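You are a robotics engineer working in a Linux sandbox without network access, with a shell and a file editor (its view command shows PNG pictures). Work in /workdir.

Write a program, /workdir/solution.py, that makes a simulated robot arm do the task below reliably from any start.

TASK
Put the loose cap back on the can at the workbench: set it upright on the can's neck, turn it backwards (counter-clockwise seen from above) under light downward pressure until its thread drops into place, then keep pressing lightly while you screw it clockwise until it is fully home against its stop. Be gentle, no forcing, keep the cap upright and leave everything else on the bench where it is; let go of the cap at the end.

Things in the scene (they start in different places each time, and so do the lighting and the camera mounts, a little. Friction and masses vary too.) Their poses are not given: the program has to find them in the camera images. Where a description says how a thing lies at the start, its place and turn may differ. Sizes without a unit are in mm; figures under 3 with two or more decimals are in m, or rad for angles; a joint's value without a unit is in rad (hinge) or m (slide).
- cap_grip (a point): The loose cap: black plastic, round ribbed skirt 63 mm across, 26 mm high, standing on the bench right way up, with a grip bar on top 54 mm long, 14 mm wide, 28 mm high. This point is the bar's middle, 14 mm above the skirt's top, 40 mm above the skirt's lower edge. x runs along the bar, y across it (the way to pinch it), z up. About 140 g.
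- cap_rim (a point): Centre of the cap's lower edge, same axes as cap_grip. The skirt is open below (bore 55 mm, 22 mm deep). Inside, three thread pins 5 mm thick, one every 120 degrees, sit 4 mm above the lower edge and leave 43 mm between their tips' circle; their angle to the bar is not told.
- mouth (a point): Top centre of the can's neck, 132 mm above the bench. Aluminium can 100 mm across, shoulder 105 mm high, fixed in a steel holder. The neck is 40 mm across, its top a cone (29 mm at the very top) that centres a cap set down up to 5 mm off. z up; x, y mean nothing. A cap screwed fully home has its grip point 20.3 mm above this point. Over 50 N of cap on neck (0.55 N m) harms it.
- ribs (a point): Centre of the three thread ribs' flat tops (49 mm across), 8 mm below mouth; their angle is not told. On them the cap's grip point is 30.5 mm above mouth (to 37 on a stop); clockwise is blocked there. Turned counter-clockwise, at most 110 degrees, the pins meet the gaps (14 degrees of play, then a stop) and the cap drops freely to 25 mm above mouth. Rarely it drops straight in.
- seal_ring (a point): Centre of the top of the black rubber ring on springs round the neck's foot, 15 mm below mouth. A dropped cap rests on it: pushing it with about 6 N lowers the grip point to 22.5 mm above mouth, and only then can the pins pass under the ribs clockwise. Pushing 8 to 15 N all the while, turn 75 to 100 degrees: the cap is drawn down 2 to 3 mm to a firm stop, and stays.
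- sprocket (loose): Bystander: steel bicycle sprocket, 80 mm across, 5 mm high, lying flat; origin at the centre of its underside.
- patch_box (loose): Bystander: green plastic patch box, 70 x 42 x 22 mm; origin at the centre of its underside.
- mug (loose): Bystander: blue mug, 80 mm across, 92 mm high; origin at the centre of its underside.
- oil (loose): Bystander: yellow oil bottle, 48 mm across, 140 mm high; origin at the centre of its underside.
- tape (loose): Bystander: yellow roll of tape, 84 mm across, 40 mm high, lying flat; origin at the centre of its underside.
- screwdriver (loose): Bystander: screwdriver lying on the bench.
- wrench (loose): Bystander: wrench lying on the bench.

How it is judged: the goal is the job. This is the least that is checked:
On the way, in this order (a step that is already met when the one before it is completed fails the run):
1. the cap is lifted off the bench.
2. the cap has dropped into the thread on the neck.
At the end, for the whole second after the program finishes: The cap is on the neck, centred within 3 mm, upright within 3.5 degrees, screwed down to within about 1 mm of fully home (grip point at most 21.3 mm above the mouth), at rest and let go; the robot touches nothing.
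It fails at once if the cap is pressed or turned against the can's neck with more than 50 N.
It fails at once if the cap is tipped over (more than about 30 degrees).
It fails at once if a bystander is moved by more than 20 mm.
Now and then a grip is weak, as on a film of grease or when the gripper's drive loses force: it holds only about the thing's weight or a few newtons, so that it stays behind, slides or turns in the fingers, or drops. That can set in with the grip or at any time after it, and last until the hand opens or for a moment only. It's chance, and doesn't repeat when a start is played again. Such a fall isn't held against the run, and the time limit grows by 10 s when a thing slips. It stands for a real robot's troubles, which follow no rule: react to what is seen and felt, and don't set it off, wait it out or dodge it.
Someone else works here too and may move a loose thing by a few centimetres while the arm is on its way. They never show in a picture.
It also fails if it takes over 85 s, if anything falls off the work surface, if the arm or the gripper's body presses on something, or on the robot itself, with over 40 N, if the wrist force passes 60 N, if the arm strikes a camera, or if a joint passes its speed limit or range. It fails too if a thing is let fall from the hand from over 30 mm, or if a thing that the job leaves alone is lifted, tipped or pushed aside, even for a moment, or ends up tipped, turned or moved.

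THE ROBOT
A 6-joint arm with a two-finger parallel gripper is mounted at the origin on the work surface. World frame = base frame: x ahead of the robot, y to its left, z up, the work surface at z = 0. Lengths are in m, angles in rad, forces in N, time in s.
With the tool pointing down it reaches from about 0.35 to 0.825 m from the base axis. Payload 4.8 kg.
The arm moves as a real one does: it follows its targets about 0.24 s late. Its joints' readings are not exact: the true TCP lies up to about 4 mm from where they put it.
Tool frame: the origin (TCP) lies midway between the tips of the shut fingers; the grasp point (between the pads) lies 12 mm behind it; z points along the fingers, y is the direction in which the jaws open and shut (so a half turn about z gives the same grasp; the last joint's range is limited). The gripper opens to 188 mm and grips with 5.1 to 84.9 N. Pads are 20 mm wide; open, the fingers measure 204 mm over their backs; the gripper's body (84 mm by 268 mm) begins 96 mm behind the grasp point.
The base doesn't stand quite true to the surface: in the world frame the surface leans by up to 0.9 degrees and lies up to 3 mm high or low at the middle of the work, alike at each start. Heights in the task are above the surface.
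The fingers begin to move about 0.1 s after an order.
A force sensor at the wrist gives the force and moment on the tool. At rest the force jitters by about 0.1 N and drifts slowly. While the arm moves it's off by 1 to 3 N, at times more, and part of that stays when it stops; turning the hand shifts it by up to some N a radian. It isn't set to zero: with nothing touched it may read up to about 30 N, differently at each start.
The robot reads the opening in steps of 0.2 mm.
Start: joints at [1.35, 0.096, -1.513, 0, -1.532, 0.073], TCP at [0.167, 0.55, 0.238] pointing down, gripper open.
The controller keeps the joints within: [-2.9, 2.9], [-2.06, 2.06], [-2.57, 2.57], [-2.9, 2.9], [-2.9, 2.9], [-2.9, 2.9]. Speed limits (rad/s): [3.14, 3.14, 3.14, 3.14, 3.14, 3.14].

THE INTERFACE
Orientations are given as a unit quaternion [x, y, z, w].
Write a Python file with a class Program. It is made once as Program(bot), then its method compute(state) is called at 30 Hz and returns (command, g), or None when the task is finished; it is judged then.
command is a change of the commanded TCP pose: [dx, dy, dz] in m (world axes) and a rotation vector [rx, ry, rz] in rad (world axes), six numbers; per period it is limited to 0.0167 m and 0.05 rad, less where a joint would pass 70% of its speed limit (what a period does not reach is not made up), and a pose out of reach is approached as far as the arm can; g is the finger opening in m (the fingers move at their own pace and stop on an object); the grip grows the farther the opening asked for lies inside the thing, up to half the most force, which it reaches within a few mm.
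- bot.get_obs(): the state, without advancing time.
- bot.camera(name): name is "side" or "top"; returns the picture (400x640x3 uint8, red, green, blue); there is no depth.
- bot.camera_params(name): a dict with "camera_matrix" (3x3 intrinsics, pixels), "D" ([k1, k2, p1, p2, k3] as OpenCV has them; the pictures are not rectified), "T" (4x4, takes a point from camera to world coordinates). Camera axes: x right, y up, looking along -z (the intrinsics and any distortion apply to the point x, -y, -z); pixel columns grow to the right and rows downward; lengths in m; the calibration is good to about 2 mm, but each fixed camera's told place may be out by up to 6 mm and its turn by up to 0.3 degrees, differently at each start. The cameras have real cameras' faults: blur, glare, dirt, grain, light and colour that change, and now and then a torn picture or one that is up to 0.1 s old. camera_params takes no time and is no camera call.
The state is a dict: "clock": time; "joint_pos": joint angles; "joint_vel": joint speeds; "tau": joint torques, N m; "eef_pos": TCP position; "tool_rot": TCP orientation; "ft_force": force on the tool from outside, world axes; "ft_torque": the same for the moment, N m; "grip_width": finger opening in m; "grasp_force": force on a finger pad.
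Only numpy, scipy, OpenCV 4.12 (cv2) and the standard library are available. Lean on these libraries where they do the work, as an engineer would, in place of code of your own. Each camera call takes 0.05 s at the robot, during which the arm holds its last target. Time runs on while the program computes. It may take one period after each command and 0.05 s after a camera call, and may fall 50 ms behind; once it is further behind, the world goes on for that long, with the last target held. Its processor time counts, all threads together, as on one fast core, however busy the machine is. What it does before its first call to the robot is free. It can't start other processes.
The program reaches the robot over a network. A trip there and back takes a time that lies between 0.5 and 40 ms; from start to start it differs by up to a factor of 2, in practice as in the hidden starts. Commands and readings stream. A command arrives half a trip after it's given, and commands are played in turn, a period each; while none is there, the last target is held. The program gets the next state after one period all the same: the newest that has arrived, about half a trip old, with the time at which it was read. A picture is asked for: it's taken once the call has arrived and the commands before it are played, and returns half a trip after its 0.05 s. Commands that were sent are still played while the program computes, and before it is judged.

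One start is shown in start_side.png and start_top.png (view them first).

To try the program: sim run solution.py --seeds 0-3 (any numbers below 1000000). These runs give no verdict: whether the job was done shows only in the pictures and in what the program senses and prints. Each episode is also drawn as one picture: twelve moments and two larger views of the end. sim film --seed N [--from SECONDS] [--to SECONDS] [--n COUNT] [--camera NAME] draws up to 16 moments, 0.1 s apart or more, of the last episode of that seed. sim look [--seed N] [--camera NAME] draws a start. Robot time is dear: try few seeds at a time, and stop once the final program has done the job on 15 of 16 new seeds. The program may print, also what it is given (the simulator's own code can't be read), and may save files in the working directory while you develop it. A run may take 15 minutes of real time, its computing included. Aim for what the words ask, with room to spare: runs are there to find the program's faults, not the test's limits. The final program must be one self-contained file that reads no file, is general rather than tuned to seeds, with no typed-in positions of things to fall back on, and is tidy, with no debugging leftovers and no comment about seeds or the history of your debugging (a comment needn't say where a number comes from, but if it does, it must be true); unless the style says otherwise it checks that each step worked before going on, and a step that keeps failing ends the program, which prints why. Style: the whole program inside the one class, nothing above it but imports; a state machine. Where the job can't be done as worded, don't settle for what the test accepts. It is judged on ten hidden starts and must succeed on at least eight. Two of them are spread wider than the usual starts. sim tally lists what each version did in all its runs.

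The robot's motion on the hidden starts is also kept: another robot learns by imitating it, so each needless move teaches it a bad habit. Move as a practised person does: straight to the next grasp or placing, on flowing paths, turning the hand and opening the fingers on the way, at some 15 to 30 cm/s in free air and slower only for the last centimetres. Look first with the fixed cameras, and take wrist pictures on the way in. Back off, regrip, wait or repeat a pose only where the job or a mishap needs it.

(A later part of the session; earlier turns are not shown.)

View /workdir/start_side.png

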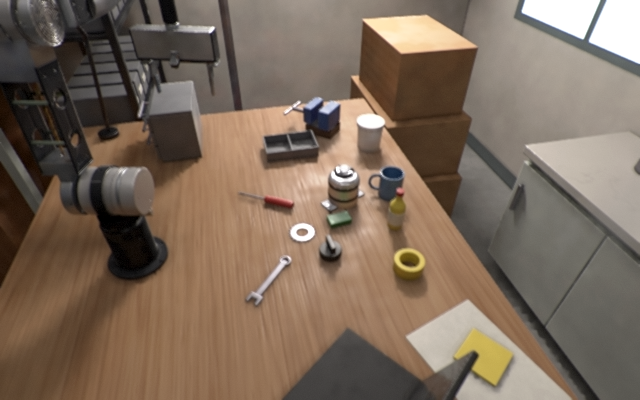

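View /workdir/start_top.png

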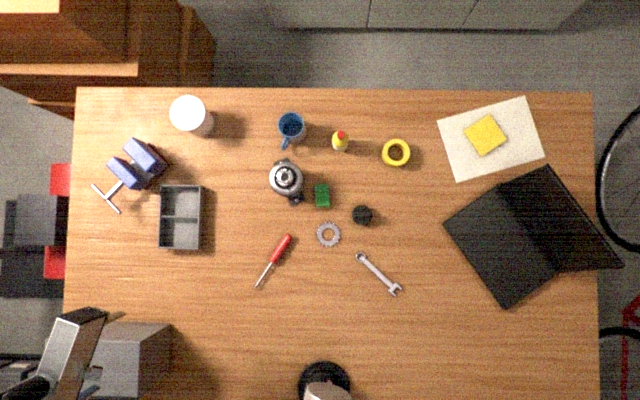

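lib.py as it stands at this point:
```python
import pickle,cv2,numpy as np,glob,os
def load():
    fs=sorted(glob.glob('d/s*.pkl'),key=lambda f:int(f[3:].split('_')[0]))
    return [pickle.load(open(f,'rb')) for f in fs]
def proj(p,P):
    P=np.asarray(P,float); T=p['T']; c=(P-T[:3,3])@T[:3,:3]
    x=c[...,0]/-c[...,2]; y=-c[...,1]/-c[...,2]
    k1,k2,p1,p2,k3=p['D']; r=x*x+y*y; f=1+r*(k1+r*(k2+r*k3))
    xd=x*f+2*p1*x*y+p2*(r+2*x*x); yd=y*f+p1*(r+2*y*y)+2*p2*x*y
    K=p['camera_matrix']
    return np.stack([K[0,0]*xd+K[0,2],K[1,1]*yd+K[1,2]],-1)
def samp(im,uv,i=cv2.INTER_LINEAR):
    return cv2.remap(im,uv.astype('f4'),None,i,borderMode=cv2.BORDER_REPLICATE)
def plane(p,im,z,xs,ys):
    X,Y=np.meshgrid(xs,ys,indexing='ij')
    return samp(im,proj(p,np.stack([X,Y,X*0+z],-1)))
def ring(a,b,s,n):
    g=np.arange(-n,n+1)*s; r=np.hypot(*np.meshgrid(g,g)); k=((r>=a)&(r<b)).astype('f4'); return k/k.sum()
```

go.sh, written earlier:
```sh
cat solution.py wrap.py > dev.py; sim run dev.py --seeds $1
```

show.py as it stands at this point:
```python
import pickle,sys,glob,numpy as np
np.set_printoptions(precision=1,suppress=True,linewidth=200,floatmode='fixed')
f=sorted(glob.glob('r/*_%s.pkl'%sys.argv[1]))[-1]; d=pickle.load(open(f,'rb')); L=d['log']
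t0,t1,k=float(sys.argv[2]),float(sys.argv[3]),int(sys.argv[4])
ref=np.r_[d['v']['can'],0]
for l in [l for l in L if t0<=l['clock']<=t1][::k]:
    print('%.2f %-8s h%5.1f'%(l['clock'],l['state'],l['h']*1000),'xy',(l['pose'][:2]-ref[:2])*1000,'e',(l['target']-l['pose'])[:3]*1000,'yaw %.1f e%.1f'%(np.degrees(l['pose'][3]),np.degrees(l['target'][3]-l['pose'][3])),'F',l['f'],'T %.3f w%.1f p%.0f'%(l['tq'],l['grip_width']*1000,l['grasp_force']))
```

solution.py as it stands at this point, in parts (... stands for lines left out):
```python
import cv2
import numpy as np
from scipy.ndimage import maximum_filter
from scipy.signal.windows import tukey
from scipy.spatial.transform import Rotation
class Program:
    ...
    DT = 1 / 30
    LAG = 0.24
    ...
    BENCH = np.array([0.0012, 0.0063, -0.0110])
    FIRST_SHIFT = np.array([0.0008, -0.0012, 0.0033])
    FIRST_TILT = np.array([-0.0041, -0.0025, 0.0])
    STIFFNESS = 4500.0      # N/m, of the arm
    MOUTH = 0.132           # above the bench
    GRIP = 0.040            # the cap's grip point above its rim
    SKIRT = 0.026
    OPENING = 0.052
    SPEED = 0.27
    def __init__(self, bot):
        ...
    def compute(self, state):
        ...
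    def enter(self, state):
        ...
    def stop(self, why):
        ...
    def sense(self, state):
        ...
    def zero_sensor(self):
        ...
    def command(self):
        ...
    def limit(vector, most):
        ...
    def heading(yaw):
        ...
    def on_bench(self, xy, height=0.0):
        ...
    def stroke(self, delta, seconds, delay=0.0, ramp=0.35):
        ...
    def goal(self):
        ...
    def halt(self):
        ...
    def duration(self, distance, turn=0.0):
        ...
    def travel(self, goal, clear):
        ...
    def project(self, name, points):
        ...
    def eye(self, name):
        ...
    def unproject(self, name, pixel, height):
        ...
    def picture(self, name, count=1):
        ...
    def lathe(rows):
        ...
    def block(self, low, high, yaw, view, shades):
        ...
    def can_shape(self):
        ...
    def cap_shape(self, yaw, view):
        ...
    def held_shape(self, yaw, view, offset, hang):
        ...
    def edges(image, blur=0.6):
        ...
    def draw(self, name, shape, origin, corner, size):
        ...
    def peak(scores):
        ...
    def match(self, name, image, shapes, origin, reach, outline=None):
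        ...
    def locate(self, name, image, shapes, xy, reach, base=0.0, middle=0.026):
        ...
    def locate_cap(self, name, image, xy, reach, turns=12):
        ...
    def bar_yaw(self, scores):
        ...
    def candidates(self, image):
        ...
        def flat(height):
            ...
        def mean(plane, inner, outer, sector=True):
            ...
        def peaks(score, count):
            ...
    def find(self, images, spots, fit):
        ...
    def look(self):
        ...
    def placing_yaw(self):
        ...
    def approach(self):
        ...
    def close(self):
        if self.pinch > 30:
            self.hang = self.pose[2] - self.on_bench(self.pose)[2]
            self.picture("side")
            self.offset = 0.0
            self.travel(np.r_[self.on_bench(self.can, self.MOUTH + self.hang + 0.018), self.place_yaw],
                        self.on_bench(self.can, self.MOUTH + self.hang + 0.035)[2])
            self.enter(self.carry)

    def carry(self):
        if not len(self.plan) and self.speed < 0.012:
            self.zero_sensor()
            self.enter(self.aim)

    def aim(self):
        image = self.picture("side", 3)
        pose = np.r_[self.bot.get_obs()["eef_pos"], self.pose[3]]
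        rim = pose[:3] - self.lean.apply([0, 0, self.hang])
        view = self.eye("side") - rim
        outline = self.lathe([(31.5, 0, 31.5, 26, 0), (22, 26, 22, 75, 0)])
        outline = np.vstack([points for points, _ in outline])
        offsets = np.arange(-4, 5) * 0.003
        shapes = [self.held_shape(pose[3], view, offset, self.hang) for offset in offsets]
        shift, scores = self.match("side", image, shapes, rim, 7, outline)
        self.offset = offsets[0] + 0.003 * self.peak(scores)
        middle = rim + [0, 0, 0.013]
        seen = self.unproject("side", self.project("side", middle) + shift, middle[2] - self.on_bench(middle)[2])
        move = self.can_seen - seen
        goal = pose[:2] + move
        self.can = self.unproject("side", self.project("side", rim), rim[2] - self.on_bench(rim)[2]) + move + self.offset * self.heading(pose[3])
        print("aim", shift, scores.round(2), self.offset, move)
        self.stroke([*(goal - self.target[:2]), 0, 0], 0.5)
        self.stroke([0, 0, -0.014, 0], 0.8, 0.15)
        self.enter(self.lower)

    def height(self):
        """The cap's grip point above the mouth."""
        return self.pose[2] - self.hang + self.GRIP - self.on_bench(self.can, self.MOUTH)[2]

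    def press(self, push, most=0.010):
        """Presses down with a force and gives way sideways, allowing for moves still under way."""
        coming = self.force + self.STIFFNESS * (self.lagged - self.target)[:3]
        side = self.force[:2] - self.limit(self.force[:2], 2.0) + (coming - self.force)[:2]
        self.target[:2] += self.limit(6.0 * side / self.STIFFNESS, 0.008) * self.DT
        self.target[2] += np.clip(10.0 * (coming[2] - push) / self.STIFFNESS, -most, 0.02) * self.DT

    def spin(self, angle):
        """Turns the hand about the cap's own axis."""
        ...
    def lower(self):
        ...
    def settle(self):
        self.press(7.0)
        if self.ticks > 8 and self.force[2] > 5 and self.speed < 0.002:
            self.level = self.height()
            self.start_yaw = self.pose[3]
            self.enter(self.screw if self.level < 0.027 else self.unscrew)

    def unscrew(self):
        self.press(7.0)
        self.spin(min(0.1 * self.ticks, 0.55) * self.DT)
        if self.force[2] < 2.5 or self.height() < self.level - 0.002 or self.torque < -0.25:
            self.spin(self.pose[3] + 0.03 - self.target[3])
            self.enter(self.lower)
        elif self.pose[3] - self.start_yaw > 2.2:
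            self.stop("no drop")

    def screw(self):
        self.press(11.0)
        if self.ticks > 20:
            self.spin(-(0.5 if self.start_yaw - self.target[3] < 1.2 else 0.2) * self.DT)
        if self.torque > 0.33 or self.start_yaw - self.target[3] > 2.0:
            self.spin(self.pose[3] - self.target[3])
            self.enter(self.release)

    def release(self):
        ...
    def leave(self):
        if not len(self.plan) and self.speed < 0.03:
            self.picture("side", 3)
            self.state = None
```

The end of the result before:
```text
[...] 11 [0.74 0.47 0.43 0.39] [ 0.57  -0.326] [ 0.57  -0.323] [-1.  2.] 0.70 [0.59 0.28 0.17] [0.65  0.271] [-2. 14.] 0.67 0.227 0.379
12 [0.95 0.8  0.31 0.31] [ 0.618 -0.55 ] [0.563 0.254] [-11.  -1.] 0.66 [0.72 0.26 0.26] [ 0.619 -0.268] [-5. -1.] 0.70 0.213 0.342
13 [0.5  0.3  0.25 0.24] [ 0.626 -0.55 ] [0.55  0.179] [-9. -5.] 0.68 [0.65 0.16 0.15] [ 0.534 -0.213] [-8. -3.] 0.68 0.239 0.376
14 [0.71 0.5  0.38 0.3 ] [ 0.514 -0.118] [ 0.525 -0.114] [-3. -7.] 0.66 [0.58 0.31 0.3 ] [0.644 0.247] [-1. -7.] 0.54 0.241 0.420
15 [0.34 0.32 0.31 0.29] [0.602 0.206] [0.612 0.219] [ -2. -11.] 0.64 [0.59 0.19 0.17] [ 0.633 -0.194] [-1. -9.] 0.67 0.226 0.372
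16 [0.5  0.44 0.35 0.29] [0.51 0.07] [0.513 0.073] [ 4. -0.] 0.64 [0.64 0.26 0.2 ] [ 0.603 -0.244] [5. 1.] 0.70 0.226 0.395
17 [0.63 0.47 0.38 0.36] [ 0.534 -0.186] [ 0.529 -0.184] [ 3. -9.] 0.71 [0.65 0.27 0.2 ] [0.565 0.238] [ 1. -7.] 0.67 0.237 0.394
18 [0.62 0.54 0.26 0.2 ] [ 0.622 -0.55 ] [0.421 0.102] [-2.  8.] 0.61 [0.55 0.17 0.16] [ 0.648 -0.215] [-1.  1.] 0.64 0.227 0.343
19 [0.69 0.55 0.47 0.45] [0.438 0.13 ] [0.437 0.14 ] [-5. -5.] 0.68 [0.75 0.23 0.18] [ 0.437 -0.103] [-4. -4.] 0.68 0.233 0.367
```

```bash
cd /workdir; sh go.sh 0; python3 show.py 8332 5 40 3
```

```text
seed 0: ran (15.03 s, 0.44 s of it while the program computed)
  peaks (forces smoothed over 0.04 s; joint_speed as a share of its limit): {'wrist_N': 9.77, 'joint_speed': 0.21}
  printed:
    aim [-0.79539394  1.6458807 ] [0.34 0.4  0.44 0.45 0.44 0.41 0.36 0.32 0.3 ] -0.002984933450818062 [0.0004401  0.01014485]
    Giving up: no drop
    8332 look@0.0(h0.0 y73) approach@0.7(h0.0 y73) close@4.7(h0.0 y-34) carry@5.1(h-88.7 y-33) aim@7.5(h58.4 y7) lower@7.7(h58.0 y7) settle@9.0(h40.8 y8) unscrew@9.3(h40.6 y8)
seed 0 drawn, picture: /workdir/pics/film_23_0.png
1 run
5.08 carry    h-88.7 xy [ -16.8 -324.0] e [-0.1  0.1  0.7] yaw -33.5 e-0.2 F [  9.1  14.3 -26.6] T 0.063 w13.7 p42
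5.17 carry    h-88.7 xy [ -16.8 -324.0] e [-0.1  0.1  8.4] yaw -33.5 e-0.2 F [  8.8  14.4 -25.9] T 0.064 w13.7 p42
5.28 carry    h-88.7 xy [ -16.8 -324.0] e [-0.1  0.1 26.6] yaw -33.4 e-0.2 F [  9.2  14.2 -26.0] T 0.068 w13.9 p15
5.38 carry    h-87.2 xy [ -21.3 -323.9] e [ 4.4 -0.0 50.1] yaw -33.5 e-0.1 F [  9.5  14.3 -30.0] T 0.051 w13.9 p11
5.47 carry    h-74.1 xy [ -23.6 -323.9] e [ 6.7 -0.0 62.9] yaw -33.5 e-0.1 F [  6.7  14.3 -29.1] T 0.043 w13.7 p42
5.58 carry    h-54.2 xy [ -19.3 -324.1] e [ 2.5  2.7 68.8] yaw -33.6 e0.3 F [  9.1  14.3 -28.2] T 0.051 w13.7 p42
5.67 carry    h-31.6 xy [ -17.8 -324.2] e [ 1.7 14.4 71.8] yaw -33.6 e1.8 F [  9.3  14.2 -28.4] T 0.047 w13.7 p42
5.78 carry    h -7.4 xy [ -17.4 -322.9] e [ 2.6 35.0 68.9] yaw -33.4 e4.4 F [  9.6  12.3 -27.9] T 0.053 w13.7 p42
5.88 carry    h 17.2 xy [ -16.4 -315.1] e [ 3.1 53.3 55.4] yaw -32.4 e6.8 F [  9.8  12.0 -28.1] T 0.048 w13.7 p42
5.97 carry    h 39.1 xy [ -14.8 -299.8] e [ 3.0 64.3 35.9] yaw -30.4 e8.2 F [ 10.2  13.0 -26.8] T 0.042 w13.7 p42
6.08 carry    h 54.7 xy [ -13.2 -279.1] e [ 3.0 69.8 20.3] yaw -27.7 e8.9 F [  9.8  14.1 -26.7] T 0.036 w13.7 p42
6.17 carry    h 63.8 xy [ -11.9 -255.5] e [ 3.2 72.4 11.2] yaw -24.6 e9.3 F [  8.7  14.1 -27.2] T 0.037 w13.7 p42
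6.28 carry    h 70.2 xy [ -10.2 -230.5] e [ 3.0 73.6  4.8] yaw -21.4 e9.4 F [  8.2  14.1 -27.2] T 0.026 w13.7 p42
6.38 carry    h 72.5 xy [  -8.8 -204.9] e [ 3.1 74.2  2.5] yaw -18.1 e9.5 F [  9.3  14.1 -28.2] T 0.010 w13.7 p42
6.47 carry    h 73.5 xy [  -7.3 -179.0] e [ 3.1 74.6  1.5] yaw -14.7 e9.5 F [  8.7  14.7 -28.6] T 0.008 w13.7 p42
6.58 carry    h 74.0 xy [  -5.7 -152.9] e [ 3.1 74.7  0.9] yaw -11.3 e9.5 F [  8.3  13.8 -28.4] T -0.009 w13.7 p42
6.67 carry    h 74.2 xy [  -4.3 -126.9] e [ 3.1 74.9 -0.6] yaw -7.9 e9.5 F [  9.9  14.3 -28.0] T -0.009 w13.7 p42
6.78 carry    h 74.2 xy [  -2.9 -100.9] e [ 3.2 73.1 -4.3] yaw -4.5 e9.3 F [  9.2  14.5 -28.2] T -0.022 w13.7 p42
6.88 carry    h 73.3 xy [ -1.9 -75.2] e [ 3.1 62.8 -8.6] yaw -1.1 e7.9 F [ 10.1  14.5 -27.0] T -0.038 w13.7 p42
6.97 carry    h 70.8 xy [ -0.5 -51.1] e [  1.9  43.6 -10.5] yaw 2.0 e5.4 F [  9.7  15.7 -27.6] T -0.041 w13.7 p42
7.08 carry    h 66.9 xy [ -0.5 -30.7] e [ 2.0 23.4 -8.7] yaw 4.6 e2.8 F [  9.7  15.5 -27.7] T -0.051 w13.7 p42
7.17 carry    h 63.1 xy [ -0.6 -17.6] e [ 2.0 10.3 -5.1] yaw 6.3 e1.2 F [  8.1  18.6 -28.0] T -0.048 w13.7 p42
7.28 carry    h 60.4 xy [  0.3 -12.6] e [ 1.2  5.3 -2.4] yaw 6.9 e0.5 F [  9.7  15.7 -29.3] T -0.064 w13.7 p42
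7.38 carry    h 59.0 xy [ 0.8 -9.9] e [ 0.7  2.6 -1.0] yaw 7.2 e0.2 F [ 10.0  15.2 -28.6] T -0.056 w13.7 p42
7.47 carry    h 58.4 xy [ 1.1 -8.7] e [ 0.3  1.3 -0.4] yaw 7.4 e0.0 F [  9.4  15.4 -28.8] T -0.062 w13.7 p42
7.74 lower    h 58.0 xy [ 1.4 -7.7] e [0.1 0.9 0.1] yaw 7.5 e-0.1 F [-0.1  0.0  0.2] T -0.001 w13.7 p42
7.84 lower    h 58.0 xy [ 1.4 -7.5] e [0.2 3.2 0.0] yaw 7.5 e-0.1 F [ 0.1 -0.1  0.1] T -0.002 w13.7 p42
7.94 lower    h 57.9 xy [ 1.6 -7.1] e [ 0.1  6.4 -0.8] yaw 7.5 e-0.1 F [-0.1  0.0  0.3] T -0.010 w13.7 p42
8.04 lower    h 57.8 xy [ 2.1 -6.3] e [-0.2  8.0 -2.8] yaw 7.4 e-0.0 F [-0.3 -0.1  0.3] T -0.002 w13.7 p42
8.14 lower    h 57.1 xy [ 2.9 -5.0] e [-1.1  7.4 -5.0] yaw 7.3 e0.2 F [-0.2 -0.2  0.5] T -0.004 w13.7 p42
8.24 lower    h 55.6 xy [ 2.8 -2.2] e [-0.9  4.6 -6.5] yaw 7.3 e0.1 F [-0.8  0.3  0.8] T 0.003 w13.7 p42
8.34 lower    h 54.0 xy [2.9 0.2] e [-1.0  2.2 -7.6] yaw 7.4 e-0.0 F [-0.6 -0.4  0.7] T -0.001 w13.7 p42
8.44 lower    h 52.9 xy [3.6 2.1] e [-1.8  0.3 -9.2] yaw 7.5 e-0.1 F [-0.7 -0.3  0.3] T 0.001 w13.7 p42
8.54 lower    h 50.7 xy [3.8 3.0] e [-2.0 -0.6 -8.5] yaw 7.5 e-0.1 F [-0.0  0.4  0.6] T 0.001 w13.7 p42
8.64 lower    h 47.1 xy [3.0 2.8] e [-1.1 -0.4 -6.0] yaw 7.5 e-0.1 F [-0.5 -0.8 -0.2] T 0.002 w13.7 p42
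8.74 lower    h 44.5 xy [2.5 2.6] e [-0.6 -0.3 -4.4] yaw 7.5 e-0.1 F [-0.1 -0.4  0.4] T -0.004 w13.7 p42
8.84 lower    h 42.6 xy [2.2 2.5] e [-0.4 -0.1 -3.5] yaw 7.5 e-0.1 F [-0.2 -0.1  0.1] T 0.001 w13.7 p42
8.94 lower    h 41.3 xy [2.0 2.2] e [-0.1  0.1 -3.1] yaw 7.5 e-0.1 F [-0.3 -0.5  0.7] T 0.004 w13.7 p42
9.04 settle   h 40.8 xy [1.7 1.9] e [ 0.2  0.5 -2.6] yaw 7.6 e-0.1 F [-0.2 -0.3  4.2] T 0.007 w13.7 p42
9.14 settle   h 40.6 xy [1.7 1.9] e [ 0.1  0.4 -1.5] yaw 7.5 e-0.1 F [-0.3  0.2  8.0] T -0.007 w13.7 p42
9.24 settle   h 40.6 xy [1.7 1.9] e [ 0.1  0.4 -1.1] yaw 7.5 e-0.1 F [-0.4  0.1  8.7] T -0.010 w13.7 p42
9.34 unscrew  h 40.6 xy [1.7 1.9] e [ 0.1  0.4 -0.9] yaw 7.5 e0.1 F [-0.1  0.1  8.7] T -0.012 w13.7 p42
9.44 unscrew  h 40.6 xy [1.7 1.9] e [ 0.1  0.5 -0.7] yaw 7.5 e1.8 F [-0.3  0.3  8.9] T -0.014 w13.7 p42
9.54 unscrew  h 40.6 xy [1.7 1.9] e [ 0.1  0.6 -0.6] yaw 7.7 e4.7 F [-0.2  0.4  8.4] T -0.006 w13.7 p42
9.64 unscrew  h 40.6 xy [1.2 2.0] e [ 0.6  0.6 -0.4] yaw 8.9 e6.6 F [0.2 0.4 9.1] T -0.038 w13.7 p42
9.74 unscrew  h 40.6 xy [0.4 2.2] e [ 1.3  0.5 -0.3] yaw 11.0 e7.7 F [-1.4  0.4  8.4] T -0.056 w13.7 p42
9.84 unscrew  h 40.5 xy [0.4 2.1] e [ 1.3  0.6 -0.1] yaw 13.6 e8.2 F [-1.6 -0.6  9.0] T -0.066 w13.7 p42
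9.94 unscrew  h 40.5 xy [0.4 2.1] e [ 1.3  0.7 -0.0] yaw 16.5 e8.5 F [-1.7 -0.2  8.4] T -0.069 w13.7 p42
10.04 unscrew  h 40.5 xy [0.5 2.1] e [1.2 0.8 0.0] yaw 19.6 e8.6 F [-1.7  0.1  8.2] T -0.071 w13.7 p42
10.14 unscrew  h 40.6 xy [0.6 2.0] e [1.0 1.0 0.1] yaw 22.7 e8.6 F [-0.7  0.2  8.2] T -0.061 w13.7 p42
10.24 unscrew  h 40.6 xy [0.7 1.9] e [0.9 1.1 0.2] yaw 25.8 e8.7 F [-1.3  0.6  8.3] T -0.060 w13.7 p42
10.34 unscrew  h 40.6 xy [0.7 1.9] e [0.8 1.1 0.3] yaw 28.9 e8.7 F [-0.8 -0.0  8.1] T -0.068 w13.7 p42
10.44 unscrew  h 40.6 xy [0.7 1.9] e [0.8 1.2 0.4] yaw 32.1 e8.7 F [-1.3  1.1  8.7] T -0.081 w13.7 p42
10.54 unscrew  h 40.6 xy [0.7 1.9] e [0.7 1.3 0.6] yaw 35.2 e8.7 F [-0.7  0.1  9.0] T -0.089 w13.7 p42
10.64 unscrew  h 40.6 xy [0.7 1.9] e [0.7 1.3 0.7] yaw 38.4 e8.7 F [-1.1 -0.5  9.0] T -0.104 w13.7 p42
10.74 unscrew  h 40.6 xy [0.5 1.8] e [0.8 1.4 0.9] yaw 41.5 e8.7 F [-1.0 -0.1  9.3] T -0.102 w13.7 p42
10.84 unscrew  h 40.6 xy [0.4 1.7] e [0.8 1.6 1.1] yaw 44.7 e8.7 F [-1.6 -0.0  8.8] T -0.120 w13.7 p42
10.94 unscrew  h 40.6 xy [0.3 1.6] e [0.9 1.7 1.1] yaw 47.8 e8.7 F [-0.9  0.2  8.6] T -0.129 w13.7 p42
11.04 unscrew  h 40.6 xy [0.2 1.6] e [0.9 1.8 1.3] yaw 51.0 e8.7 F [-1.4  0.3  8.9] T -0.135 w13.7 p42
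11.14 unscrew  h 40.6 xy [0.1 1.5] e [1.0 1.9 1.4] yaw 54.2 e8.6 F [-2.2  0.3  8.8] T -0.145 w13.7 p42
11.24 unscrew  h 40.6 xy [-0.0  1.5] e [0.9 2.0 1.5] yaw 57.3 e8.6 F [-2.0  1.2  8.4] T -0.145 w13.7 p42
11.34 unscrew  h 40.6 xy [-0.2  1.5] e [1.0 2.0 1.7] yaw 60.5 e8.6 F [-2.0  0.5  9.0] T -0.154 w13.7 p42
11.44 unscrew  h 40.6 xy [-0.3  1.5] e [1.1 1.9 1.8] yaw 63.6 e8.6 F [-1.6 -0.0  8.6] T -0.161 w13.7 p42
11.54 unscrew  h 40.6 xy [-0.5  1.5] e [1.2 2.0 1.9] yaw 66.8 e8.6 F [-1.9  0.4  9.0] T -0.172 w13.7 p42
11.64 unscrew  h 40.6 xy [-0.7  1.5] e [1.3 2.0 2.2] yaw 69.9 e8.6 F [-2.5  0.2 10.5] T -0.168 w13.7 p42
11.74 unscrew  h 40.6 xy [-0.9  1.5] e [1.4 2.1 2.5] yaw 73.1 e8.6 F [-2.1 -0.0 10.3] T -0.164 w13.7 p42
11.84 unscrew  h 40.6 xy [-1.1  1.4] e [1.5 2.1 2.8] yaw 76.2 e8.6 F [-2.6  0.3 10.5] T -0.166 w13.7 p42
11.94 unscrew  h 40.6 xy [-1.5  1.3] e [1.8 2.2 3.1] yaw 79.4 e8.6 F [-2.4  0.6 11.1] T -0.186 w13.7 p42
12.04 unscrew  h 40.7 xy [-1.8  1.2] e [1.9 2.3 3.3] yaw 82.5 e8.6 F [-3.3  0.2 10.6] T -0.177 w13.7 p42
12.14 unscrew  h 40.6 xy [-2.0  1.2] e [2.0 2.3 3.6] yaw 85.7 e8.6 F [-2.9  0.5 11.0] T -0.176 w13.7 p42
12.24 unscrew  h 40.7 xy [-2.3  1.1] e [2.1 2.4 3.8] yaw 88.8 e8.6 F [-3.4  0.4 10.4] T -0.172 w13.7 p42
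12.34 unscrew  h 40.7 xy [-2.5  1.1] e [2.1 2.4 3.9] yaw 92.0 e8.6 F [-3.4  0.7  9.8] T -0.166 w13.7 p42
12.44 unscrew  h 40.7 xy [-2.8  0.7] e [2.2 2.8 4.1] yaw 95.1 e8.6 F [-4.4  0.4  9.6] T -0.191 w13.7 p42
12.54 unscrew  h 40.7 xy [-2.8  0.1] e [2.0 3.4 4.3] yaw 98.2 e8.7 F [-4.1  0.4  9.6] T -0.179 w13.7 p42
12.64 unscrew  h 40.7 xy [-2.8 -0.1] e [1.8 3.6 4.4] yaw 101.4 e8.7 F [-3.4 -0.7  9.1] T -0.170 w13.7 p42
12.74 unscrew  h 40.7 xy [-2.9 -0.2] e [1.8 3.6 4.5] yaw 104.5 e8.7 F [-3.2 -1.5  9.4] T -0.159 w13.7 p42
12.84 unscrew  h 40.7 xy [-3.1 -0.3] e [1.8 3.7 4.7] yaw 107.7 e8.7 F [-3.3 -0.9  9.3] T -0.156 w13.7 p42
12.94 unscrew  h 40.8 xy [-3.2 -0.5] e [1.8 3.7 4.8] yaw 110.8 e8.7 F [-3.3 -1.6  9.0] T -0.151 w13.7 p42
13.04 unscrew  h 40.8 xy [-3.3 -0.7] e [1.8 3.8 5.0] yaw 114.0 e8.7 F [-2.9 -1.7  9.4] T -0.137 w13.7 p42
13.14 unscrew  h 40.8 xy [-3.4 -0.8] e [1.8 3.8 5.1] yaw 117.1 e8.7 F [-3.0 -1.3  9.0] T -0.140 w13.7 p42
13.24 unscrew  h 40.8 xy [-3.5 -0.9] e [1.8 3.9 5.2] yaw 120.3 e8.7 F [-3.2 -1.4  8.8] T -0.130 w13.7 p42
13.34 unscrew  h 40.8 xy [-3.7 -1.1] e [1.8 4.0 5.3] yaw 123.5 e8.7 F [-3.2 -1.4  8.8] T -0.128 w13.7 p42
13.44 unscrew  h 40.8 xy [-3.8 -1.3] e [1.7 4.1 5.4] yaw 126.6 e8.7 F [-3.5 -1.0  8.8] T -0.122 w13.7 p42
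13.54 unscrew  h 40.8 xy [-3.9 -1.4] e [1.6 4.1 5.5] yaw 129.8 e8.7 F [-3.5 -0.8  8.6] T -0.114 w13.7 p42
13.64 unscrew  h 40.8 xy [-4.0 -1.5] e [1.6 4.1 5.6] yaw 132.9 e8.7 F [-3.5 -1.5  8.3] T -0.104 w13.7 p42
```

```bash
cd /workdir; cat > vp.py <<'E'
import pickle,sys,glob,numpy as np,cv2,solution
from lib import samp
rows=[]
for i in sys.argv[1:]:
    d=pickle.load(open(sorted(glob.glob('r/*_%s.pkl'%i))[-1],'rb'))
    class B:
        def camera_params(s,n): return d['p'][n]
    P=solution.Program(B()); o=[]
    def crop(im,pt):
        u=P.project('side',pt); k=6; g=(np.arange(300)-149.5)/k;h=(np.arange(420)-209.5)/k
        r=samp(im,np.stack(np.meshgrid(g+u[0],h+u[1]),-1),cv2.INTER_CUBIC); r=(255*(r/255)**.7).astype('u1')
        cv2.circle(r,(150,210),2,(255,0,0),-1); return r
    for st,c,ob,pose,im,hang in d['pics']:
        if c!='side': continue
        o.append(crop(im,P.on_bench(d['v']['can_seen'],.132) if st in('look','leave') else ob['eef_pos']-[0,0,.003])); cv2.putText(o[-1],st+' '+i,(2,14),0,.5,(255,255,0))
    rows+=o[:12]
rows+=[np.zeros_like(rows[0])]*(-len(rows)%6)
cv2.imwrite('v.png',np.vstack([np.hstack(rows[i:i+6]) for i in range(0,len(rows),6)])[...,::-1])
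E
python3 vp.py 8332; python3 show.py 8332 4.6 5.6 1
```

View /workdir/v.png

View /workdir/pics/film_23_0.png

```text
4.61 approach h  0.0 xy [ -16.8 -324.0] e [-0.1  0.1 -3.7] yaw -33.6 e-0.1 F [  9.2  14.4 -27.5] T 0.058 w51.9 p0
4.64 approach h  0.0 xy [ -16.8 -324.0] e [-0.1  0.1 -2.9] yaw -33.6 e-0.1 F [  9.4  14.3 -27.3] T 0.057 w51.9 p0
4.67 close    h  0.0 xy [ -16.8 -324.0] e [-0.1  0.1 -2.3] yaw -33.6 e-0.1 F [  9.3  14.1 -27.5] T 0.057 w51.9 p0
4.71 close    h  0.0 xy [ -16.9 -324.0] e [-0.1  0.1 -1.7] yaw -33.6 e-0.1 F [  9.1  14.1 -27.3] T 0.056 w51.9 p0
4.74 close    h  0.0 xy [ -16.9 -324.0] e [-0.1  0.1 -1.3] yaw -33.6 e-0.1 F [  9.1  14.1 -27.1] T 0.053 w51.9 p0
4.78 close    h  0.0 xy [ -16.9 -324.0] e [-0.1  0.1 -1.0] yaw -33.6 e-0.1 F [  9.1  14.0 -27.2] T 0.050 w50.2 p0
4.81 close    h  0.0 xy [ -16.9 -324.0] e [-0.1  0.1 -0.8] yaw -33.6 e-0.1 F [  9.0  13.9 -27.2] T 0.055 w45.4 p0
4.84 close    h  0.0 xy [ -16.9 -324.0] e [-0.1  0.1 -0.6] yaw -33.6 e-0.1 F [  9.1  14.2 -27.2] T 0.056 w38.8 p0
4.88 close    h  0.0 xy [ -16.9 -324.0] e [-0.1  0.1 -0.4] yaw -33.6 e-0.1 F [  9.2  14.2 -27.2] T 0.052 w31.4 p0
4.91 close    h  0.0 xy [ -16.9 -324.0] e [-0.1  0.1 -0.3] yaw -33.6 e-0.1 F [  9.4  14.1 -27.3] T 0.053 w23.8 p0
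4.94 close    h  0.0 xy [ -16.9 -324.0] e [-0.1  0.1 -0.2] yaw -33.6 e-0.1 F [  9.5  14.2 -27.2] T 0.056 w16.0 p0
4.97 close    h-88.6 xy [ -16.8 -324.0] e [-0.1  0.1 -0.0] yaw -33.5 e-0.2 F [  9.3  14.3 -27.1] T 0.063 w13.7 p42
5.08 carry    h-88.7 xy [ -16.8 -324.0] e [-0.1  0.1  0.7] yaw -33.5 e-0.2 F [  9.1  14.3 -26.6] T 0.063 w13.7 p42
5.11 carry    h-88.7 xy [ -16.8 -324.0] e [-0.1  0.1  2.2] yaw -33.5 e-0.2 F [  8.9  14.3 -25.9] T 0.060 w13.7 p42
5.14 carry    h-88.7 xy [ -16.8 -324.0] e [-0.1  0.1  4.7] yaw -33.5 e-0.2 F [  8.8  14.4 -25.8] T 0.064 w13.7 p42
5.17 carry    h-88.7 xy [ -16.8 -324.0] e [-0.1  0.1  8.4] yaw -33.5 e-0.2 F [  8.8  14.4 -25.9] T 0.064 w13.7 p42
5.21 carry    h-88.7 xy [ -16.8 -324.0] e [-0.1  0.1 13.3] yaw -33.5 e-0.2 F [  8.8  14.4 -25.9] T 0.055 w13.7 p42
5.24 carry    h-88.7 xy [ -16.8 -324.0] e [-0.1  0.1 19.5] yaw -33.4 e-0.2 F [  8.9  14.3 -25.8] T 0.059 w13.9 p32
5.28 carry    h-88.7 xy [ -16.8 -324.0] e [-0.1  0.1 26.6] yaw -33.4 e-0.2 F [  9.2  14.2 -26.0] T 0.068 w13.9 p15
5.31 carry    h-88.7 xy [ -17.3 -324.0] e [ 0.4  0.1 34.6] yaw -33.5 e-0.2 F [ 10.3  14.1 -27.1] T 0.056 w13.9 p12
5.34 carry    h-88.5 xy [ -19.0 -324.0] e [ 2.1  0.1 42.8] yaw -33.5 e-0.1 F [ 10.6  13.9 -28.6] T 0.050 w13.9 p12
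5.38 carry    h-87.2 xy [ -21.3 -323.9] e [ 4.4 -0.0 50.1] yaw -33.5 e-0.1 F [  9.5  14.3 -30.0] T 0.051 w13.9 p11
5.41 carry    h-84.1 xy [ -23.2 -323.9] e [ 6.3 -0.0 55.7] yaw -33.5 e-0.1 F [  8.6  14.8 -31.9] T 0.042 w13.7 p42
5.44 carry    h-79.6 xy [ -24.6 -323.9] e [ 7.6 -0.0 59.7] yaw -33.5 e-0.1 F [  6.4  14.6 -30.7] T 0.039 w13.7 p42
5.47 carry    h-74.1 xy [ -23.6 -323.9] e [ 6.7 -0.0 62.9] yaw -33.5 e-0.1 F [  6.7  14.3 -29.1] T 0.043 w13.7 p42
5.51 carry    h-67.8 xy [ -22.2 -324.0] e [ 5.3  0.3 65.1] yaw -33.6 e-0.1 F [  8.8  13.7 -29.1] T 0.045 w13.7 p42
5.54 carry    h-61.1 xy [ -20.8 -324.1] e [ 3.9  1.1 67.1] yaw -33.6 e0.0 F [  9.0  13.7 -28.2] T 0.047 w13.7 p42
5.58 carry    h-54.2 xy [ -19.3 -324.1] e [ 2.5  2.7 68.8] yaw -33.6 e0.3 F [  9.1  14.3 -28.2] T 0.051 w13.7 p42
```

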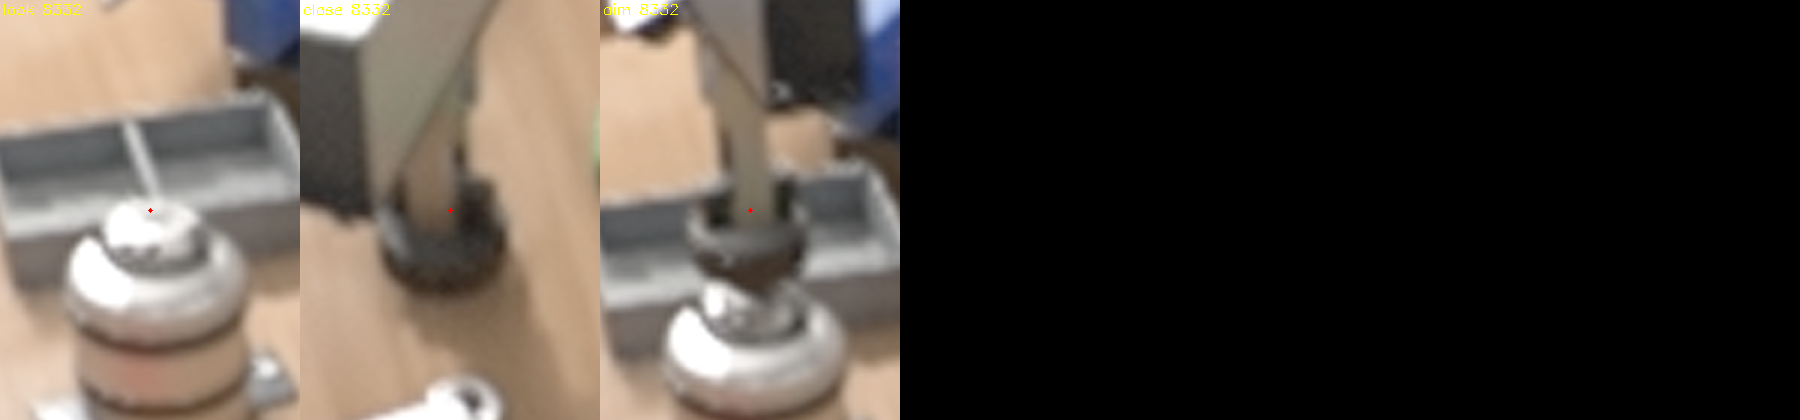

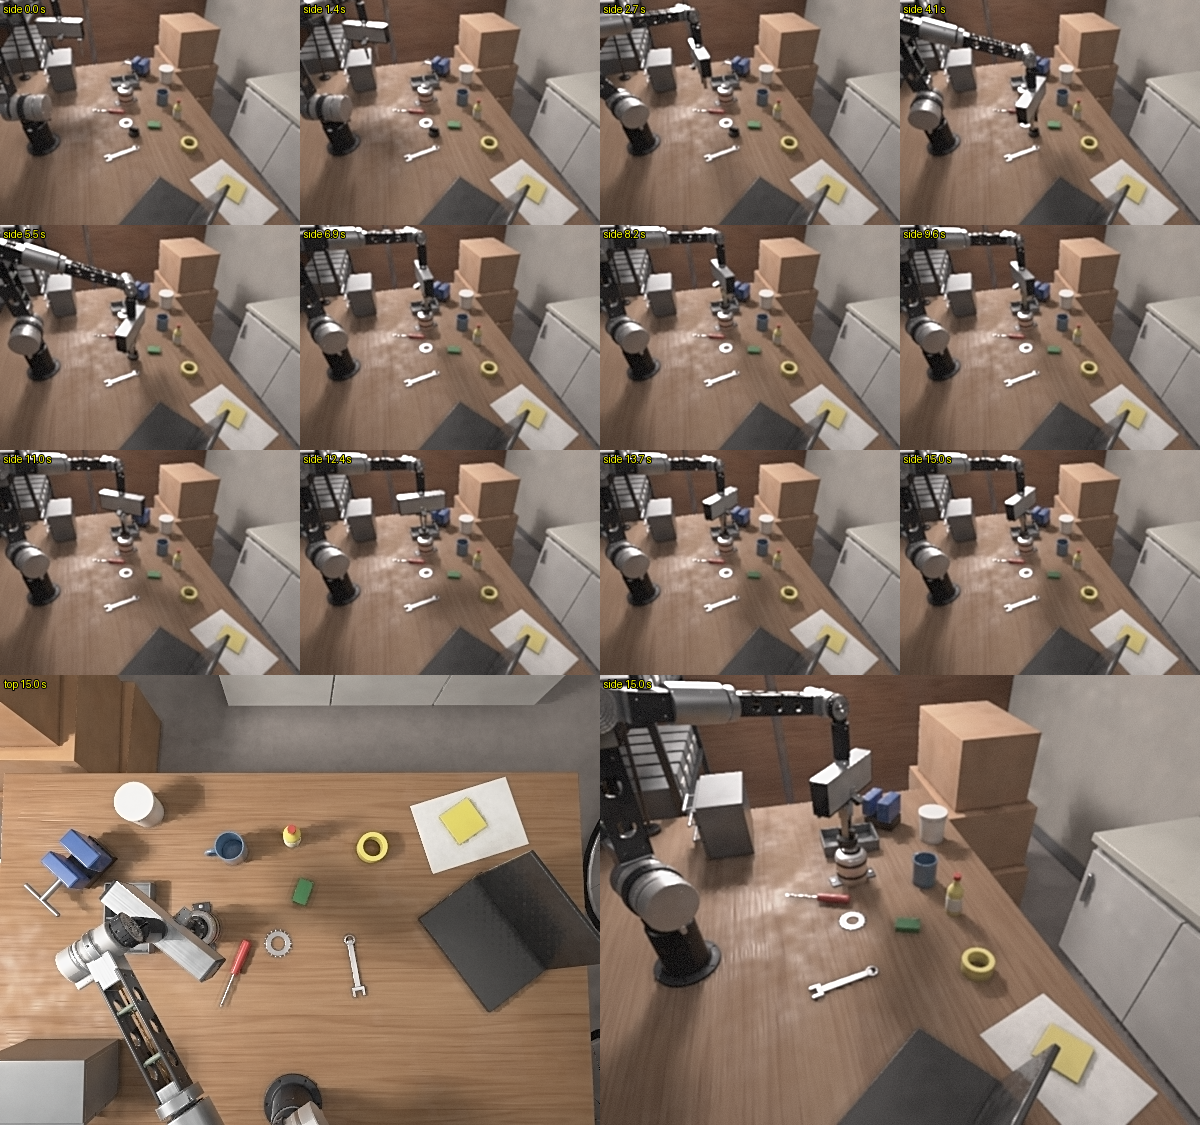

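```bash
cd /workdir; cat > t_held.py <<'E'
import pickle,sys,glob,numpy as np,cv2,solution
from scipy.spatial.transform import Rotation as Rot
from lib import samp
np.set_printoptions(precision=2,suppress=True,linewidth=200)
items=[]
d=pickle.load(open('d/e2.pkl','rb'))
for tag,st,im in d['pics'][3:]: items.append((tag,d['p'],st,im['side'][0],.0288))
d=pickle.load(open(sorted(glob.glob('r/*_8332.pkl'))[0],'rb'))
for st,c,ob,pose,im,hang in d['pics'][2:]: items.append((st,d['p'],ob,im,hang))
o=[]
for tag,p,st,im,hang in items:
    class B:
        def camera_params(s,n): return p[n]
    P=solution.Program(B()); x=Rot.from_quat(st['tool_rot']).as_matrix()[:,0]; yaw=np.arctan2(x[1],x[0])
    rim=st['eef_pos']-[0,0,hang]; view=P.eye('side')-rim
    outline=np.vstack([q for q,_ in P.lathe([(31.5, 0, 31.5, 26, 0), (22, 26, 22, 75, 0)])])
    offs=np.arange(-3,4)*.003; hs=hang+np.arange(-1,4)*.003
    sh,sc=P.match('side',im,[P.held_shape(yaw,view,a,h) for a in offs for h in hs],rim,7,outline); sc=sc.reshape(7,5)
    i,j=np.unravel_index(sc.argmax(),sc.shape); print(tag,hang,sh,offs[0]+.003*P.peak(sc[:,j]),sc[i])
    u=P.project('side',st['eef_pos']); k=7; g=(np.arange(300)-149.5)/k;h=(np.arange(420)-209.5)/k
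    r=samp(im,np.stack(np.meshgrid(g+u[0],h+u[1]),-1),cv2.INTER_CUBIC); r=(255*(r/255)**.6).astype('u1'); r0=r.copy()
    for q,_ in P.held_shape(yaw,view,offs[i],hs[j]):
        cv2.polylines(r,[cv2.convexHull(((P.project('side',q+rim)+sh-u)*k+[149.5,209.5]).round().astype('i4'))],True,(0,255,0))
    if tag in('h10','aim'):
        for q,_ in P.can_shape()[4:]:
            cv2.polylines(r,[cv2.convexHull(((P.project('side',q+P.on_bench(d['v']['can_seen']))-u)*k+[149.5,209.5]).round().astype('i4'))],True,(255,0,0))
    o.append(np.vstack([r0,r]))
cv2.imwrite('v.png',np.hstack(o)[...,::-1]); print(d['v'])
E
python3 t_held.py
```

View /workdir/v.png

```text
shut 0.0288 [-1.03  1.14] 0.002933421716094016 [0.4  0.44 0.48 0.51 0.52]
h30 0.0288 [0.13 7.  ] 0.0007038904204964627 [0.45 0.44 0.46 0.49 0.5 ]
h30 0.0288 [0.3 7. ] -0.001316471878439189 [0.57 0.57 0.57 0.57 0.57]
h10 0.0288 [-0.1   0.89] -0.009000000000000001 [0.48 0.48 0.48 0.48 0.47]
close 0.029202812971607203 [-1.34  0.98] 0.003698165141046046 [0.4  0.43 0.45 0.48 0.49]
aim 0.029202812971607203 [-0.75  1.72] -0.0026541328206658374 [0.44 0.45 0.46 0.47 0.46]
{'target': array([0.49, 0.27, 0.17, 2.49]), 'plan': array([], shape=(0, 4), dtype=float64), 'opening': 0.0, 'tare': array([  9.68,  15.36, -28.69,  -0.06]), 'ticks': 131, '_id': 8332, 'joints': array([ 0.58,  0.07, -1.68, -0.02, -1.4 , -1.75]), 'home': array([0.17, 0.55, 0.24, 1.28]), 'lagged': array([0.49, 0.27, 0.17, 2.36]), 'pose': array([0.48, 0.26, 0.16, 2.34]), 'clock': 13.675, 'speed': np.float64(0.0035863341216270115), 'width': 0.013715, 'pinch': 42.45172619819641, 'force': array([-3.52, -1.58,  8.6 ]), 'torque': np.float64(-0.10222604861740114), 'can_seen': array([0.49, 0.25]), 'can': array([0.49, 0.26]), 'cap_seen': array([ 0.47, -0.06]), 'cap': array([ 0.47, -0.06]), 'bar': np.float32(2.5544736), 'place_yaw': np.float64(0.12944017432120486), 'tip': 0.029, 'hang': np.float64(0.029202812971607203), 'offset': np.float64(-0.002984933450818062), 'level':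 np.float64(0.04062532553045056), 'start_yaw': np.float64(0.13165679104169487)}
```

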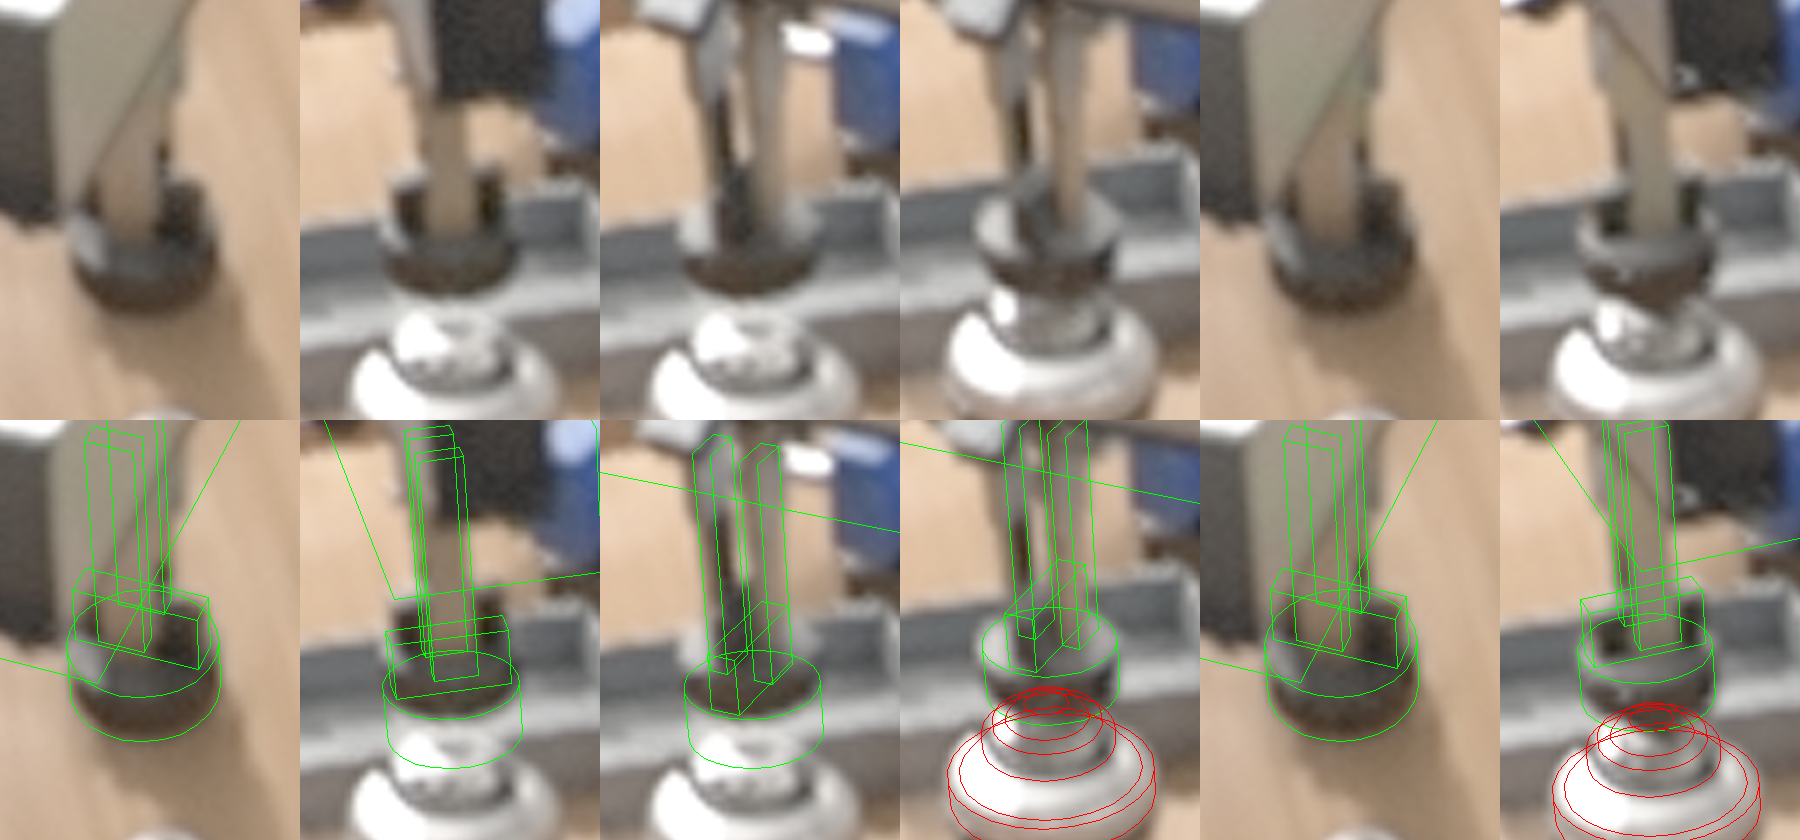

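```bash
cd /workdir; python3 - <<'E'
s=open('solution.py').read()
a=s.index('    def aim(self):'); b=s.index('    def height(self):')
s=s[:a]+'''    def aim(self):
        self.picture("side"); self.picture("top")
        self.stroke([0, 0, -0.014, 0], 0.8)
        self.enter(self.lower)

'''+s[b:]
s=s.replace('''            self.picture("side")
            self.offset''','''            self.picture("side"); self.picture("top")
            self.offset''')
a=s.index('        coming = self.force'); b=s.index('    def spin(')
s=s[:a]+'''        coming = self.force + self.STIFFNESS * (self.lagged - self.target)[:3]
        side = self.force[:2] - self.limit(self.force[:2], 2.0) + 0.5 * (coming - self.force)[:2]
        self.target[:2] += self.limit(6.0 * side / self.STIFFNESS, 0.008) * self.DT
        excess = coming[2] - np.clip(coming[2], push, push + 4.0)
        self.target[2] += np.clip(10.0 * excess / self.STIFFNESS, -most, 0.02) * self.DT

'''+s[b:]
s=s.replace("self.press(7.0)","self.press(6.0)").replace("self.force[2] > 5 and","self.force[2] > 4.5 and").replace("self.press(11.0)","self.press(10.0)")
s=s.replace('''            self.picture("side", 3)
            self.state = None''','''            self.picture("side"); self.picture("top")
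            self.state = None''')
open('solution.py','w').write(s)
E
sh go.sh 4-5; python3 show.py 7602 7.5 40 4
```

```text
seed 4: ran (21.42 s, 0.3 s of it while the program computed)
  peaks (forces smoothed over 0.04 s; joint_speed as a share of its limit): {'wrist_N': 7.83, 'joint_speed': 0.41}
  printed:
    18847 look@0.0(h0.0 y73) approach@0.7(h0.0 y73) close@5.1(h0.0 y92) carry@5.5(h-89.7 y92) aim@8.6(h58.2 y-1) lower@8.8(h58.0 y-1) settle@10.2(h37.6 y-1) unscrew@11.7(h31.9 y-1) lower@12.9(h30.8 y25) settle@13.1(h30.0 y27) screw@14.2(h24.7 y25) release@18.5(h19.6 y-55) leave@19.1(h17.2 y-55)
seed 5: ran (21.56 s, 0.24 s of it while the program computed)
  peaks (forces smoothed over 0.04 s; joint_speed as a share of its limit): {'wrist_N': 10.44, 'joint_speed': 0.27}
  printed:
    3773 look@0.0(h0.0 y73) approach@0.6(h0.0 y73) close@4.5(h0.0 y-83) carry@4.9(h-95.5 y-83) aim@7.6(h58.9 y-56) lower@7.8(h58.2 y-56) settle@9.2(h38.0 y-56) unscrew@9.5(h37.6 y-56) lower@11.7(h35.6 y3) settle@12.0(h34.8 y4) unscrew@12.7(h31.8 y4) lower@14.5(h30.3 y50) settle@14.6(h30.3 y51) unscrew@14.9(h30.2 y51) lower@16.4(h28.8 y89) settle@16.8(h27.8 y91) screw@18.6(h23.4 y90) release@18.6(h23.4 y90) leave@19.2(h21.7 y90)
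seed 4 drawn, picture: /workdir/pics/film_25_4.png
seed 5 drawn, picture: /workdir/pics/film_25_5.png
2 run
Traceback (most recent call last):
  File "/workdir/show.py", line 3, in <module>
    f=sorted(glob.glob('r/*_%s.pkl'%sys.argv[1]))[-1]; d=pickle.load(open(f,'rb')); L=d['log']
      ~~~~~~~~~~~~~~~~~~~~~~~~~~~~~~~~~~~~~~~~~~~^^^^
IndexError: list index out of range
```

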